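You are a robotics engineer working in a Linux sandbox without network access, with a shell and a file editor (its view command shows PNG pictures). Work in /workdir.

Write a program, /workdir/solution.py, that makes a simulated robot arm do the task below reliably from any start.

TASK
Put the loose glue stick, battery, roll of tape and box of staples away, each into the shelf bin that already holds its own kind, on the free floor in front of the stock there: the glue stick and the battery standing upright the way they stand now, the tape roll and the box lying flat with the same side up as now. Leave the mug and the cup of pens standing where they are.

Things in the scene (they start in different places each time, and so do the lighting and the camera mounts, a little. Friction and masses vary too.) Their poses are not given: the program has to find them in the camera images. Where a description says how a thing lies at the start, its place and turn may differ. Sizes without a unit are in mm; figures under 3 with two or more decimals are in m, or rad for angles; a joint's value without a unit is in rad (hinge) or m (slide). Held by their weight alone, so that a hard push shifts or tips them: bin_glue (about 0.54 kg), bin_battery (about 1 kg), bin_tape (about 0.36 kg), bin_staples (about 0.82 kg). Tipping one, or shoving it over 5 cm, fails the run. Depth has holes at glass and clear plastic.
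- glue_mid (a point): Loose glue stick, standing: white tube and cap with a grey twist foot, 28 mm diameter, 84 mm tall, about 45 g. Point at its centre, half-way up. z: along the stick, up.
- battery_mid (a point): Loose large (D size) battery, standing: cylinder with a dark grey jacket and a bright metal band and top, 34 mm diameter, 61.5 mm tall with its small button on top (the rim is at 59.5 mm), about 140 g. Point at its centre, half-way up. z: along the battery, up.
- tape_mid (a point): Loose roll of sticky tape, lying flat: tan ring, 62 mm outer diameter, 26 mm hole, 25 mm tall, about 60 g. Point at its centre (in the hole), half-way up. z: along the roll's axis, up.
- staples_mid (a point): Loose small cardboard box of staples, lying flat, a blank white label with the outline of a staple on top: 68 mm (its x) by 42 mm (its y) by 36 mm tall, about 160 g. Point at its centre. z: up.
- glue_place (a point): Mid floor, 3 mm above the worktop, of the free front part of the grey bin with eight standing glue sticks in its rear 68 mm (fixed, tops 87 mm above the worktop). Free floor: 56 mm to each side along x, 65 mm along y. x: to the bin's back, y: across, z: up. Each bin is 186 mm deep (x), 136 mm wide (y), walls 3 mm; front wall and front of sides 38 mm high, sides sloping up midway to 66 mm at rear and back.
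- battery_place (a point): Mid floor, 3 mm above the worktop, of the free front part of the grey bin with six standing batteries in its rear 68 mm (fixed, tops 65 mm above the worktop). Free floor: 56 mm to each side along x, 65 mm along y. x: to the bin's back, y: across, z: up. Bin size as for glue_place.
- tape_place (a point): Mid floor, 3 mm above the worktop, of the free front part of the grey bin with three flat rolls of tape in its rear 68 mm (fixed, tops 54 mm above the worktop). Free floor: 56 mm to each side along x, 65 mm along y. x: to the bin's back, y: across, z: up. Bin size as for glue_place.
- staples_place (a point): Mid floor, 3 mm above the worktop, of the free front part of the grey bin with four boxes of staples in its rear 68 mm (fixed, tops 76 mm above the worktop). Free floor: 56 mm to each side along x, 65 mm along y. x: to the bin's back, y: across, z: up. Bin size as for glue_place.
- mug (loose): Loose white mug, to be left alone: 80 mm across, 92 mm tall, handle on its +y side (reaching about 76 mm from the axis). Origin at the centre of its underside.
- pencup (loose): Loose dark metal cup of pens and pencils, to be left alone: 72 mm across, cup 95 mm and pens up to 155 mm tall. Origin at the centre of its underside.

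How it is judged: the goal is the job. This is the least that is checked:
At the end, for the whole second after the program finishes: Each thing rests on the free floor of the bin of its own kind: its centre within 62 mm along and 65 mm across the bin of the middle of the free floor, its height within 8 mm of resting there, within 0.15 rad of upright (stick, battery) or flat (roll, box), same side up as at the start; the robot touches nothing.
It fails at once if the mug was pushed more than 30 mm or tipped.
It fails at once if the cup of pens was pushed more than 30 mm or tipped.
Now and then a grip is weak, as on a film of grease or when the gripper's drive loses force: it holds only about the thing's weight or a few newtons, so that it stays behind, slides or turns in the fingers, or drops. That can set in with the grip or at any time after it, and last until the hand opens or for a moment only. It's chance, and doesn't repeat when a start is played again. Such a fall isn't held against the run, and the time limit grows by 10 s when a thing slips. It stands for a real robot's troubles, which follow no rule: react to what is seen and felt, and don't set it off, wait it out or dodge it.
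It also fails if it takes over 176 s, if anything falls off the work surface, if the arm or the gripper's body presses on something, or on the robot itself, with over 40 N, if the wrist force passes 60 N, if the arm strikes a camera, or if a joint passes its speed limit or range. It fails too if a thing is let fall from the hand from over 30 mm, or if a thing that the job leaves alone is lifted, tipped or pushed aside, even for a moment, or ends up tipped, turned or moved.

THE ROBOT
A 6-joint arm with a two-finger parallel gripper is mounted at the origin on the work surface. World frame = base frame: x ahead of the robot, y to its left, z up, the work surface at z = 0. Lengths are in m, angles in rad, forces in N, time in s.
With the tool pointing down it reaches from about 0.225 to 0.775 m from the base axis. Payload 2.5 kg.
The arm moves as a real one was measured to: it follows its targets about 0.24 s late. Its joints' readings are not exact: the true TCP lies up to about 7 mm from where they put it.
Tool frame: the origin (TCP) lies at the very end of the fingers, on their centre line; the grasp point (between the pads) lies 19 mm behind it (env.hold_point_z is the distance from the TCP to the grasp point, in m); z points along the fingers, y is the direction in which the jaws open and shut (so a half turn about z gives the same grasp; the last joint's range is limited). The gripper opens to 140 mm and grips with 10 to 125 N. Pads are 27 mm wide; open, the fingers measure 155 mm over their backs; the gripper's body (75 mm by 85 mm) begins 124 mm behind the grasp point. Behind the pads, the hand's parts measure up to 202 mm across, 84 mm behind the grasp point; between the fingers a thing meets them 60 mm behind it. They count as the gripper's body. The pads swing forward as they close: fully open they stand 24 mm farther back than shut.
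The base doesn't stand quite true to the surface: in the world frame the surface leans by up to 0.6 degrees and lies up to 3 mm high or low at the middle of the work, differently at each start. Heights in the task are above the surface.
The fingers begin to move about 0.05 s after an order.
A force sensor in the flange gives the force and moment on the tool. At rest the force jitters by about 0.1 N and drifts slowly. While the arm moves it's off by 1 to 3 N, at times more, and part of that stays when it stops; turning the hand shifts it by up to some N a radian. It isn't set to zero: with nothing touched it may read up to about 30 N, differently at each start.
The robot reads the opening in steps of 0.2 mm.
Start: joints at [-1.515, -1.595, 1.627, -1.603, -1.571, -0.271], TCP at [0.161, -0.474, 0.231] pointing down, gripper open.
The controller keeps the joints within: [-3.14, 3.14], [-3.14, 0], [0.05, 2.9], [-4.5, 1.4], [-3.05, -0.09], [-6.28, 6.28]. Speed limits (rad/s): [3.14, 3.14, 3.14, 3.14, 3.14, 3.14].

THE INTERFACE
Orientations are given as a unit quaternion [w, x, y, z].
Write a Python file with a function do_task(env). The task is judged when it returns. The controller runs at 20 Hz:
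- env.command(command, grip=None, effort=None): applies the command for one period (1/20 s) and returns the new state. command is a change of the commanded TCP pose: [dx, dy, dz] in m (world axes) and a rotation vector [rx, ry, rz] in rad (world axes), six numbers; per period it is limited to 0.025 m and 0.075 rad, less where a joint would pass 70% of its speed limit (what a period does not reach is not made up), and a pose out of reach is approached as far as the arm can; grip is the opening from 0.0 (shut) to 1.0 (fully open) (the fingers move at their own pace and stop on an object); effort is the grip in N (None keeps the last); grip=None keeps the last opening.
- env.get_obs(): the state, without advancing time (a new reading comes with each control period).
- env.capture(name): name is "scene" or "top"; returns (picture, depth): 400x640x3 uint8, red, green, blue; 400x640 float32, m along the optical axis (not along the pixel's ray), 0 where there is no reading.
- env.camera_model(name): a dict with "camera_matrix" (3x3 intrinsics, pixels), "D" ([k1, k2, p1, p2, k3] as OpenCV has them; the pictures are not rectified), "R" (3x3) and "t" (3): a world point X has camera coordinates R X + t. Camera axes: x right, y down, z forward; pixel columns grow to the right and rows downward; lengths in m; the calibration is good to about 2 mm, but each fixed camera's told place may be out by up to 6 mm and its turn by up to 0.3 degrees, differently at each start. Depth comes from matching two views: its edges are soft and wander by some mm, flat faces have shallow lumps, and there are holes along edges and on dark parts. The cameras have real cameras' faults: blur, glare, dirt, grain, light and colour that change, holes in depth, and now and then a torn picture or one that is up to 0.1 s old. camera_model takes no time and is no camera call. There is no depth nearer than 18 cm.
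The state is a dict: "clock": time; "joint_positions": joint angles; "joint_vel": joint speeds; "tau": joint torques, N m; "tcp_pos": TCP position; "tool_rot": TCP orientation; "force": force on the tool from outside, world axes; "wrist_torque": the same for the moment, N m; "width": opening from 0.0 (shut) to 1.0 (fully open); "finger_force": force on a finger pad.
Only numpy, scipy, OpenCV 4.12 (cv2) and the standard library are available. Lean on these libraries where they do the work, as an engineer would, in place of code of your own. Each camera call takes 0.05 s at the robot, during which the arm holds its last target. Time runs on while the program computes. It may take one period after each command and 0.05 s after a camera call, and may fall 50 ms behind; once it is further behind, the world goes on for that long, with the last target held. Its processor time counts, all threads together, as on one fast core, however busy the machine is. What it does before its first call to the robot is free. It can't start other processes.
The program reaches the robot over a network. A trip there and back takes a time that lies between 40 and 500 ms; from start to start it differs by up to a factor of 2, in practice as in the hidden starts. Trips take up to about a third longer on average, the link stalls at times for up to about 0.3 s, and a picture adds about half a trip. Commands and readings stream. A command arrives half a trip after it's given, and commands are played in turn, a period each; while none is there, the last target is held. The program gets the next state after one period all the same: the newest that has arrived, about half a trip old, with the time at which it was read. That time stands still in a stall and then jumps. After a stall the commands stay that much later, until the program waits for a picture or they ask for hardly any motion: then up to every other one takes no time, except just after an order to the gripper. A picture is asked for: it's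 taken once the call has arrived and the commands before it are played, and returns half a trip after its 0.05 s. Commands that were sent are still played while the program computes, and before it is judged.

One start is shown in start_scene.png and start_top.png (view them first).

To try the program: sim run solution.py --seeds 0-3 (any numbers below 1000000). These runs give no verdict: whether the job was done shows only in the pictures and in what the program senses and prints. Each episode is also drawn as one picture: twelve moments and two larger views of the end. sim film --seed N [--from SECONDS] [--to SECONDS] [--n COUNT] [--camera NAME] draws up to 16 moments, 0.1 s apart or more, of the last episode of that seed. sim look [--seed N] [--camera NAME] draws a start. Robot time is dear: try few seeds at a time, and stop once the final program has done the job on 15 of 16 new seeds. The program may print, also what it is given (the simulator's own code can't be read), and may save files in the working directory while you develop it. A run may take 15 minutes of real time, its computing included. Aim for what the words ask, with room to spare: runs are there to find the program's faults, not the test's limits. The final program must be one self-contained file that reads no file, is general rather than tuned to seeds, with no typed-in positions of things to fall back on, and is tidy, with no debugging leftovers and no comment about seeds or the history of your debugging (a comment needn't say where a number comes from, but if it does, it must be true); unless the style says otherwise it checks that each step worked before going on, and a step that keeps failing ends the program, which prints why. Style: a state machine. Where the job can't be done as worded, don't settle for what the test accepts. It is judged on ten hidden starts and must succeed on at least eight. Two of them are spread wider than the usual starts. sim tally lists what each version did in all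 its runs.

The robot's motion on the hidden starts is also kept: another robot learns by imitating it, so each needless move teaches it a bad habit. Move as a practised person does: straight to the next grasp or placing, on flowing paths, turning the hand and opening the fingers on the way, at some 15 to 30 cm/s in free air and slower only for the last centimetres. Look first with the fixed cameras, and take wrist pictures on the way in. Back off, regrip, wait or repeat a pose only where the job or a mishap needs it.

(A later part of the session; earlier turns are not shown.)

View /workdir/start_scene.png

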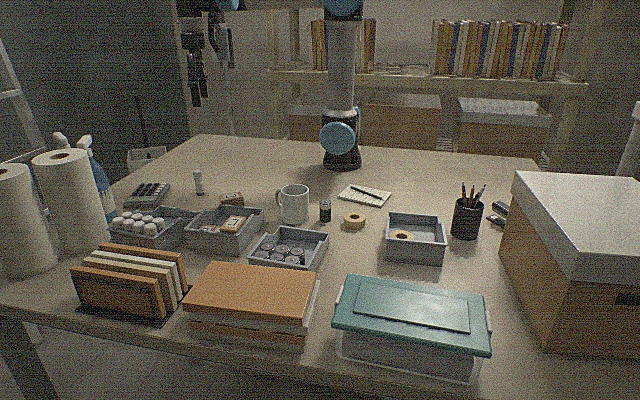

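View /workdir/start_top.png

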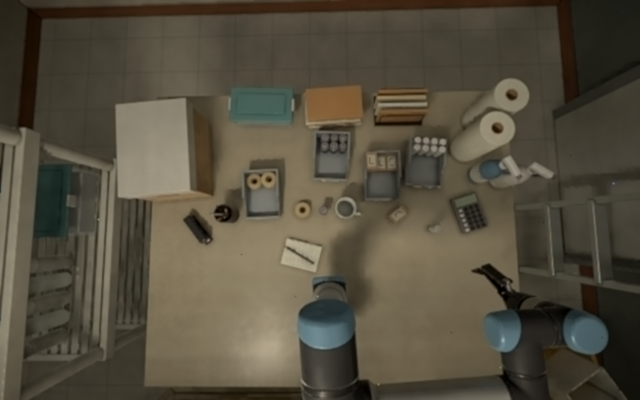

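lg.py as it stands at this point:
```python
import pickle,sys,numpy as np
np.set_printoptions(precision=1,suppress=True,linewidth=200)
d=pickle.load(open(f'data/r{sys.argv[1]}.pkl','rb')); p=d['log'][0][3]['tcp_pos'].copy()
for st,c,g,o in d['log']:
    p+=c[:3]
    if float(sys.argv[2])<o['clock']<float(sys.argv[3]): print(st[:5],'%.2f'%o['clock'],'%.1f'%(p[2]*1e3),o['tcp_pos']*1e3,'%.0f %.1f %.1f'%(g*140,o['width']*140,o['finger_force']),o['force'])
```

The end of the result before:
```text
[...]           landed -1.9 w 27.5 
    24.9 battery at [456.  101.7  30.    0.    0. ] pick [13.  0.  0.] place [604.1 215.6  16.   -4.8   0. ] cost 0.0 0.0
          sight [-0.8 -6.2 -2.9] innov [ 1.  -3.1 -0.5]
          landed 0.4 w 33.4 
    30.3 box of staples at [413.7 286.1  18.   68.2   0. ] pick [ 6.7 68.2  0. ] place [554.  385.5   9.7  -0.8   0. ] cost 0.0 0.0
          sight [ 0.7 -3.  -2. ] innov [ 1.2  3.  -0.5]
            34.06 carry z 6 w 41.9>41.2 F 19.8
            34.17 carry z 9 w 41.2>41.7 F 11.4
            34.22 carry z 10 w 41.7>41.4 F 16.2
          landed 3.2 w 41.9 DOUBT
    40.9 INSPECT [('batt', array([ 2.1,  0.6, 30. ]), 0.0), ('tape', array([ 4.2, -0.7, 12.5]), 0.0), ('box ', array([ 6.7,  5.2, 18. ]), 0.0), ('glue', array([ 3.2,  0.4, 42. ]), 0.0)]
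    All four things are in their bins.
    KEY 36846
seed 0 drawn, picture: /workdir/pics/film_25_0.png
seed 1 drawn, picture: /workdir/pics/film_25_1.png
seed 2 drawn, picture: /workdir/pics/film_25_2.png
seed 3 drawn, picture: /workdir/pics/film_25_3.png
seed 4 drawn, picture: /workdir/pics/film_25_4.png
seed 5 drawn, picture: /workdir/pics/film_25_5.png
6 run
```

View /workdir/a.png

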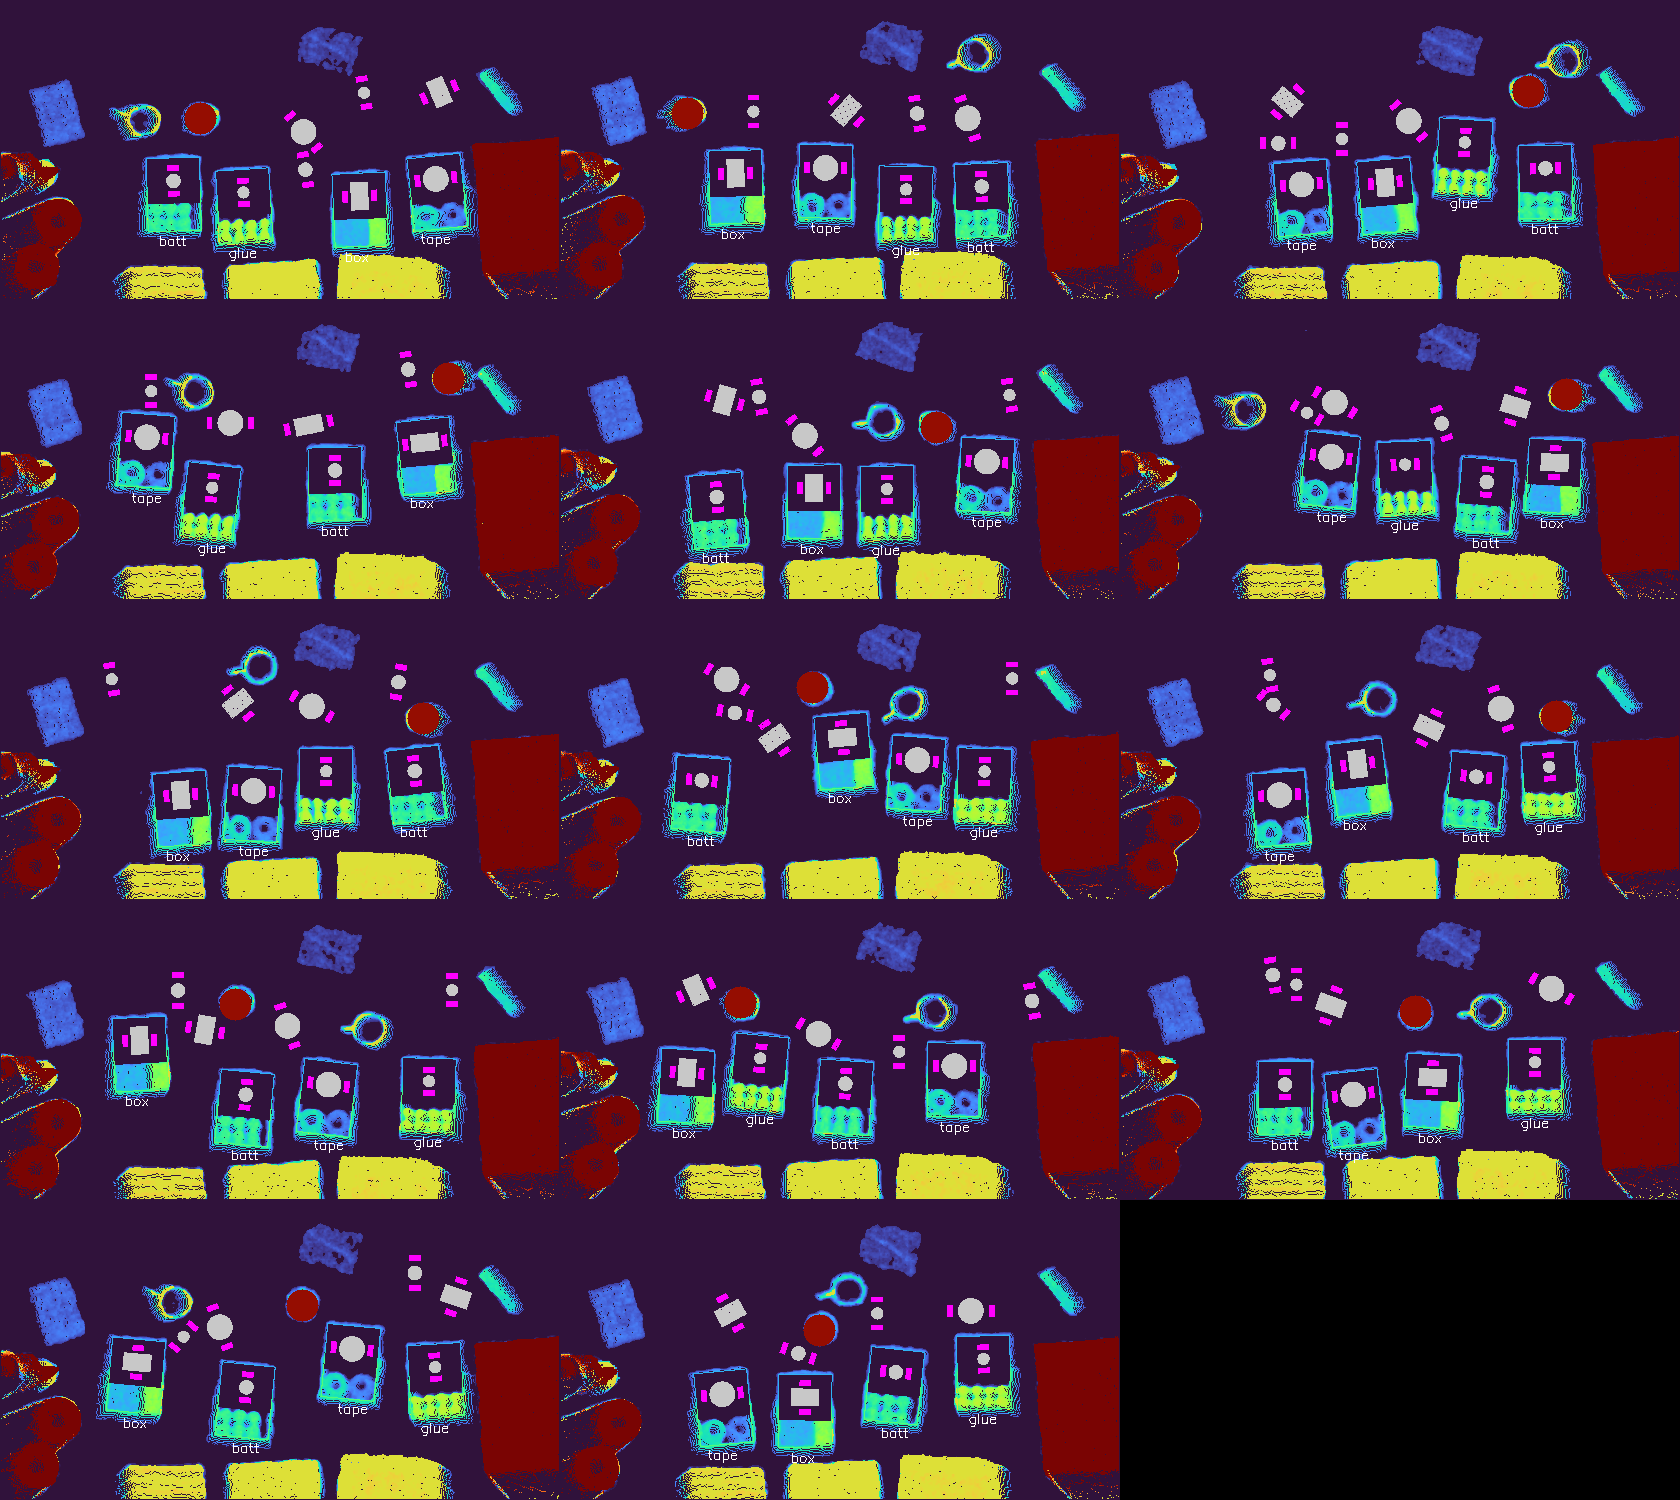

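```bash
cd /workdir; python3 lg.py 5 4.3 9.7 | awk 'NR%2'; echo; python3 lg.py 0 20.3 20.8;  python3 lg.py 0 24.6 26.2; echo; python3 lg.py 3 7.6 8.8
```

View /workdir/pics/film_25_3.png

```text
reach 4.35 22.5 [ 363.9 -218.2   93.6] 92 92.1 0.0 [  3.2 -19.8  -1.8]
reach 4.45 11.9 [ 377.2 -201.5   79.9] 92 92.1 0.0 [  2.7 -18.6  -1.9]
reach 4.53 5.0 [ 386.9 -189.2   66.3] 92 92.1 0.0 [  0.6 -20.5  -3.2]
reach 4.63 0.6 [ 395.2 -178.1   48.8] 92 92.1 0.0 [  3.5 -19.7  -4.6]
reach 4.74 -0.7 [ 400.1 -171.1   31.8] 92 92.1 0.0 [  2.2 -18.9  -2.8]
reach 4.84 -0.7 [ 402.1 -167.9   19.7] 92 92.1 0.0 [  0.8 -19.7  -4.2]
reach 4.94 -0.7 [ 403.  -166.4   10.9] 92 92.1 0.0 [  1.1 -20.   -4. ]
reach 5.05 -0.7 [ 403.3 -165.6    4.7] 92 92.1 0.0 [  1.5 -20.   -4.2]
grasp 5.15 -0.7 [ 403.5 -165.4    1.8] 81 92.1 0.0 [  2.2 -20.3  -3.2]
grasp 5.24 -0.7 [ 403.6 -165.3    0.5] 69 92.1 0.0 [  1.6 -21.   -3.2]
grasp 5.34 -0.7 [ 403.6 -165.2   -0.2] 58 87.5 0.0 [  1.8 -20.7  -4. ]
grasp 5.81 -0.7 [ 403.8 -165.3   -0.5] 0 59.8 14.9 [  1.3 -21.   -0.3]
carry 5.92 3.9 [ 403.8 -165.3   -0.5] 0 59.8 14.9 [  1.4 -20.9  -0.4]
carry 6.02 13.3 [ 403.8 -165.3   -0.5] 0 59.8 14.9 [  1.3 -20.7  -0.5]
carry 6.12 28.6 [ 403.7 -165.2   -0.5] 0 59.8 14.6 [  1.9 -20.9  -4.7]
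carry 6.22 53.0 [ 403.5 -165.1    1. ] 0 59.8 14.6 [  1.4 -21.   -4.7]
carry 6.29 80.0 [ 403.5 -165.1    4.3] 0 59.8 14.6 [  1.  -20.8  -5.6]
carry 6.42 97.6 [ 403.6 -165.1   14.5] 0 59.8 14.6 [  2.1 -20.6  -5.9]
carry 6.51 102.5 [ 403.7 -165.2   27.8] 0 59.8 14.6 [  3.  -21.7  -6.3]
carry 6.61 101.2 [ 405.2 -165.7   47.9] 0 59.8 14.6 [  1.3 -20.1  -5.9]
carry 6.71 97.9 [ 411.4 -166.6   69.2] 0 59.8 14.5 [  0.1 -20.7  -3.3]
carry 6.80 90.8 [ 422.6 -167.7   84.3] 0 59.8 14.5 [  0.1 -21.6  -3.7]
carry 6.90 76.4 [ 439.  -169.1   94. ] 0 59.8 14.5 [  1.2 -20.8  -5.4]
carry 7.01 52.8 [ 459.8 -170.9   97.8] 0 59.8 14.5 [  1.8 -21.2  -3.7]
carry 7.10 33.2 [ 478.6 -172.6   96.8] 0 59.8 14.5 [ -0.  -21.9  -3.7]
carry 7.22 20.6 [ 502.1 -174.7   89.5] 0 59.8 14.5 [  1.4 -22.3  -2.6]
carry 7.30 12.6 [ 516.5 -175.9   78.5] 0 59.8 14.5 [  1.6 -22.5  -2.6]
carry 7.42 7.4 [ 529.3 -176.7   57.8] 0 59.8 14.5 [  1.2 -23.   -3.3]
carry 7.52 4.1 [ 534.4 -176.9   40.9] 0 59.8 14.5 [  1.4 -21.9  -4.2]
carry 7.62 1.9 [ 536.8 -177.    27.6] 0 59.8 14.5 [  1.2 -23.6  -5. ]
set_d 7.70 1.0 [ 537.7 -177.    19.3] 0 59.8 14.5 [  1.4 -23.1  -4.6]
set_d 7.81 0.6 [ 538.2 -176.9   11.7] 0 59.8 14.5 [  1.1 -22.2  -4.3]
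set_d 7.91 0.2 [ 538.4 -176.9    7. ] 0 59.8 14.5 [  1.9 -22.8  -4.2]
set_d 8.02 -0.2 [ 538.5 -176.9    3.8] 0 59.8 14.5 [  1.7 -21.7  -4.3]
set_d 8.10 -0.6 [ 538.6 -176.9    2.4] 0 59.8 14.8 [  1.  -22.1  -1.9]
set_d 8.20 -1.0 [ 538.7 -177.     1.4] 0 59.8 15.1 [  0.9 -22.   -1.9]
set_d 8.31 -1.4 [ 538.7 -177.     0.7] 0 59.8 15.4 [  1.2 -22.1  -1.9]
set_d 8.40 -1.8 [ 538.8 -177.     0.3] 0 59.8 15.6 [  1.4 -22.1  -2.1]
set_d 8.52 -2.2 [ 538.7 -177.    -0.3] 0 59.8 15.8 [  1.2 -21.9  -1.9]
set_d 8.61 -2.6 [ 538.8 -177.    -0.7] 0 59.8 15.9 [  1.5 -21.8  -1.7]
set_d 8.72 -3.0 [ 538.8 -177.    -1.1] 0 59.8 16.1 [  1.7 -22.2  -1.6]
set_d 8.82 -3.4 [ 538.8 -177.    -1.5] 0 59.8 16.2 [  1.2 -22.   -1.5]
set_d 8.92 -3.8 [ 538.8 -177.    -1.9] 0 59.8 16.4 [  1.3 -22.1  -1.7]
set_d 9.01 -4.0 [ 538.8 -177.    -2.3] 0 59.8 16.5 [  1.1 -22.1  -1.8]
set_d 9.07 -4.0 [ 538.8 -177.    -2.5] 0 59.8 16.6 [  1.2 -22.1  -1.6]
set_d 9.22 -4.0 [ 538.8 -176.9   -3.1] 0 59.8 16.8 [  1.3 -22.   -1.7]
set_d 9.31 -4.0 [ 538.8 -177.    -3.4] 0 59.8 17.0 [  1.2 -21.8  -1.3]
set_d 9.41 -4.0 [ 538.8 -177.    -3.6] 0 59.8 17.1 [  1.3 -22.1  -1.5]
relea 9.50 -4.0 [ 538.8 -176.9   -3.7] 63 59.8 17.1 [  1.2 -22.3  -1.5]
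relea 9.62 -4.0 [ 538.8 -177.    -3.8] 70 59.8 17.1 [  1.1 -22.1  -1.1]

carry 20.31 137.1 [440.3 123.9 129.6] 0 27.5 13.7 [ -2.4  12.3 -28.1]
carry 20.35 137.9 [447.4 115.3 130.8] 0 27.5 13.7 [ -3.6  11.2 -27.7]
carry 20.39 138.6 [454.5 106.7 131.8] 0 27.5 13.7 [ -2.7  12.1 -26.9]
carry 20.43 139.3 [461.8  98.  132.8] 0 27.5 13.8 [ -3.2  11.6 -26.8]
carry 20.49 140.1 [471.6  86.  133.9] 0 27.7 6.7 [ -4.5  11.1 -27.6]
carry 20.55 140.8 [481.5  74.  134.9] 0 27.9 4.3 [ -3.3  10.7 -27.6]
carry 20.60 141.5 [489.9  63.7 135.7] 0 27.5 16.8 [ -1.6  10.8 -27.7]
carry 20.65 142.1 [498.5  53.4 136.5] 0 27.5 16.8 [ -2.4  10.4 -27.9]
carry 20.68 142.1 [502.8  48.2 136.9] 0 27.5 16.8 [ -2.   11.2 -28.6]
carry 20.74 141.2 [514.4  34.2 138. ] 0 27.5 16.8 [ -4.7  10.7 -29.5]
set_d 24.66 32.2 [ 627.9 -104.9   40.3] 0 27.5 16.8 [ -3.   11.3 -26.9]
set_d 24.71 32.0 [ 627.8 -105.    39.6] 0 27.5 16.8 [ -3.4  10.6 -27.2]
set_d 24.73 31.8 [ 627.9 -105.    39.4] 0 27.5 16.8 [ -3.9  11.  -27. ]
set_d 24.78 31.6 [ 627.8 -105.    38.6] 0 27.5 16.8 [ -3.6  10.9 -27.1]
set_d 24.86 31.4 [ 627.8 -104.9   37.6] 0 27.5 16.8 [ -2.5  10.8 -27.2]
set_d 24.90 31.2 [ 627.8 -105.    37. ] 0 27.5 16.8 [ -3.1  10.8 -27.2]
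set_d 24.95 31.0 [ 627.9 -105.    36.4] 0 27.5 16.8 [ -2.8  10.7 -27.4]
set_d 24.99 30.8 [ 627.9 -104.9   35.8] 0 27.5 16.8 [ -3.1  10.2 -27.3]
set_d 25.05 30.6 [ 627.9 -104.9   34.9] 0 27.5 16.8 [ -2.7  10.5 -27.4]
set_d 25.10 30.4 [ 627.8 -105.    34.3] 0 27.5 16.8 [ -3.1  10.6 -27.4]
set_d 25.15 30.2 [ 627.8 -104.9   33.6] 0 27.5 16.8 [ -2.9  10.4 -27.4]
set_d 25.20 30.0 [ 627.8 -104.9   33.1] 0 27.5 16.8 [ -2.8  10.6 -27.2]
set_d 25.25 29.8 [ 627.8 -105.    32.6] 0 27.5 16.8 [ -2.6  10.1 -27.3]
set_d 25.30 29.6 [ 627.8 -104.9   32.3] 0 27.5 16.8 [ -2.9  10.5 -27.1]
set_d 25.36 29.4 [ 627.8 -104.9   31.9] 0 27.5 16.8 [ -3.   10.7 -27.3]
set_d 25.40 29.2 [ 627.8 -104.9   31.7] 0 27.5 16.8 [ -2.8  10.6 -27.2]
set_d 25.46 29.0 [ 627.9 -105.    31.6] 0 27.5 17.3 [ -4.5  11.1 -22.3]
set_d 25.50 31.6 [ 628.  -105.    31.5] 27 27.5 17.5 [ -4.5  11.3 -20.5]
relea 25.53 31.6 [ 628.1 -105.    31.5] 31 27.5 17.6 [ -5.   11.3 -18.8]
relea 25.60 31.6 [ 628.2 -105.1   31.5] 35 27.5 17.8 [ -5.5  11.2 -16.4]
relea 25.65 31.6 [ 628.2 -105.1   31.4] 39 27.5 18.0 [ -6.1  11.6 -14.2]
relea 25.69 31.6 [ 628.3 -105.1   31.4] 42 27.5 18.1 [ -6.8  11.8 -12.3]
relea 25.75 31.6 [ 628.4 -105.1   31.3] 46 27.5 18.3 [-7.3 11.9 -9.8]
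relea 25.80 31.6 [ 628.5 -105.2   31.3] 46 27.5 18.5 [-8.  12.  -8.2]
relea 25.84 31.6 [ 628.5 -105.2   31.3] 46 27.5 18.6 [-8.3 12.3 -6.2]
relea 25.89 31.6 [ 628.6 -105.2   31.3] 46 27.5 18.7 [-8.6 12.6 -5. ]
relea 25.95 31.6 [ 628.5 -105.2   31.1] 46 30.2 0.0 [ -2.7  10.6 -26.7]
relea 25.98 31.6 [ 628.1 -105.    30.6] 46 32.1 0.0 [ -3.1  10.8 -26.6]
withd 26.05 33.1 [ 627.9 -105.    30.6] 46 37.8 0.0 [ -2.9  10.6 -26.3]
withd 26.09 36.3 [ 627.9 -105.    30.8] 46 40.8 0.0 [ -2.9  10.4 -26.3]
withd 26.14 40.5 [ 627.9 -105.    31. ] 46 44.4 0.0 [ -2.6  10.5 -26.7]
withd 26.18 45.8 [ 627.9 -105.    31.2] 46 45.8 0.0 [ -2.8  10.6 -26.6]

carry 7.61 25.3 [ 609.9 -167.    63. ] 0 27.5 13.7 [ 7.4 -0.7 -0.3]
carry 7.65 24.4 [ 610.4 -166.6   56.9] 0 27.5 13.7 [ 7.6 -1.4 -0.4]
carry 7.71 23.7 [ 610.8 -166.2   49.6] 0 27.5 13.7 [ 7.9 -1.3 -0.6]
set_d 7.74 23.5 [ 610.9 -166.1   46.2] 0 27.5 13.7 [ 7.7 -1.4 -0.4]
set_d 7.79 23.3 [ 611.  -165.9   41.5] 0 27.5 13.7 [ 7.3 -1.8 -0.3]
set_d 7.84 23.1 [ 611.1 -165.8   37.6] 0 27.5 13.7 [ 7.4 -2.  -0.2]
set_d 7.90 22.9 [ 611.2 -165.7   33.9] 0 27.5 13.7 [ 7.2 -1.4  0.7]
set_d 7.95 22.7 [ 611.2 -165.6   31.4] 0 27.5 13.7 [ 7.6 -0.8  0.3]
set_d 8.01 22.5 [ 611.3 -165.6   29. ] 0 27.5 13.7 [ 7.8 -1.1 -0.2]
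set_d 8.06 22.3 [ 611.2 -165.6   27.4] 0 27.5 13.7 [ 8.2 -1.2 -0.2]
set_d 8.08 22.1 [ 611.2 -165.6   26.7] 0 27.5 13.7 [ 8.2 -1.  -0.2]
set_d 8.14 21.9 [ 611.2 -165.5   25.5] 0 27.5 13.7 [ 7.7 -1.1 -0. ]
set_d 8.20 21.7 [ 611.5 -165.6   25.1] 0 27.5 14.7 [ 4.4  0.2 12.2]
set_d 8.26 25.1 [ 611.8 -165.8   25. ] 27 27.5 15.1 [ 2.9  1.2 17.7]
relea 8.32 25.1 [ 611.9 -165.9   25. ] 31 27.5 15.5 [ 2.2  1.1 21.8]
relea 8.36 25.1 [ 612.  -165.9   24.9] 35 27.5 15.7 [ 1.6  1.6 24.3]
relea 8.41 25.1 [ 612.1 -166.    24.9] 39 27.5 15.9 [ 1.   1.5 26.8]
relea 8.47 25.1 [ 612.2 -166.    24.8] 42 27.5 16.1 [-0.4  2.1 29.4]
relea 8.52 25.1 [ 612.3 -166.    24.8] 46 27.5 16.2 [ 0.   2.2 30. ]
relea 8.54 25.1 [ 612.3 -166.1   24.8] 46 27.5 16.2 [-0.8  2.3 29.7]
relea 8.57 25.1 [ 612.2 -166.    24.8] 46 29.5 0.0 [ 9.  -0.9  1.5]
relea 8.65 25.1 [ 611.4 -165.6   23.7] 46 34.6 0.0 [ 7.9 -0.8  0.2]
reach 8.70 26.6 [ 611.4 -165.6   23.9] 46 38.2 0.0 [ 7.9 -0.9  0.3]
reach 8.76 29.7 [ 611.5 -165.6   24.3] 46 42.1 0.0 [ 7.9 -0.7  0.3]
```

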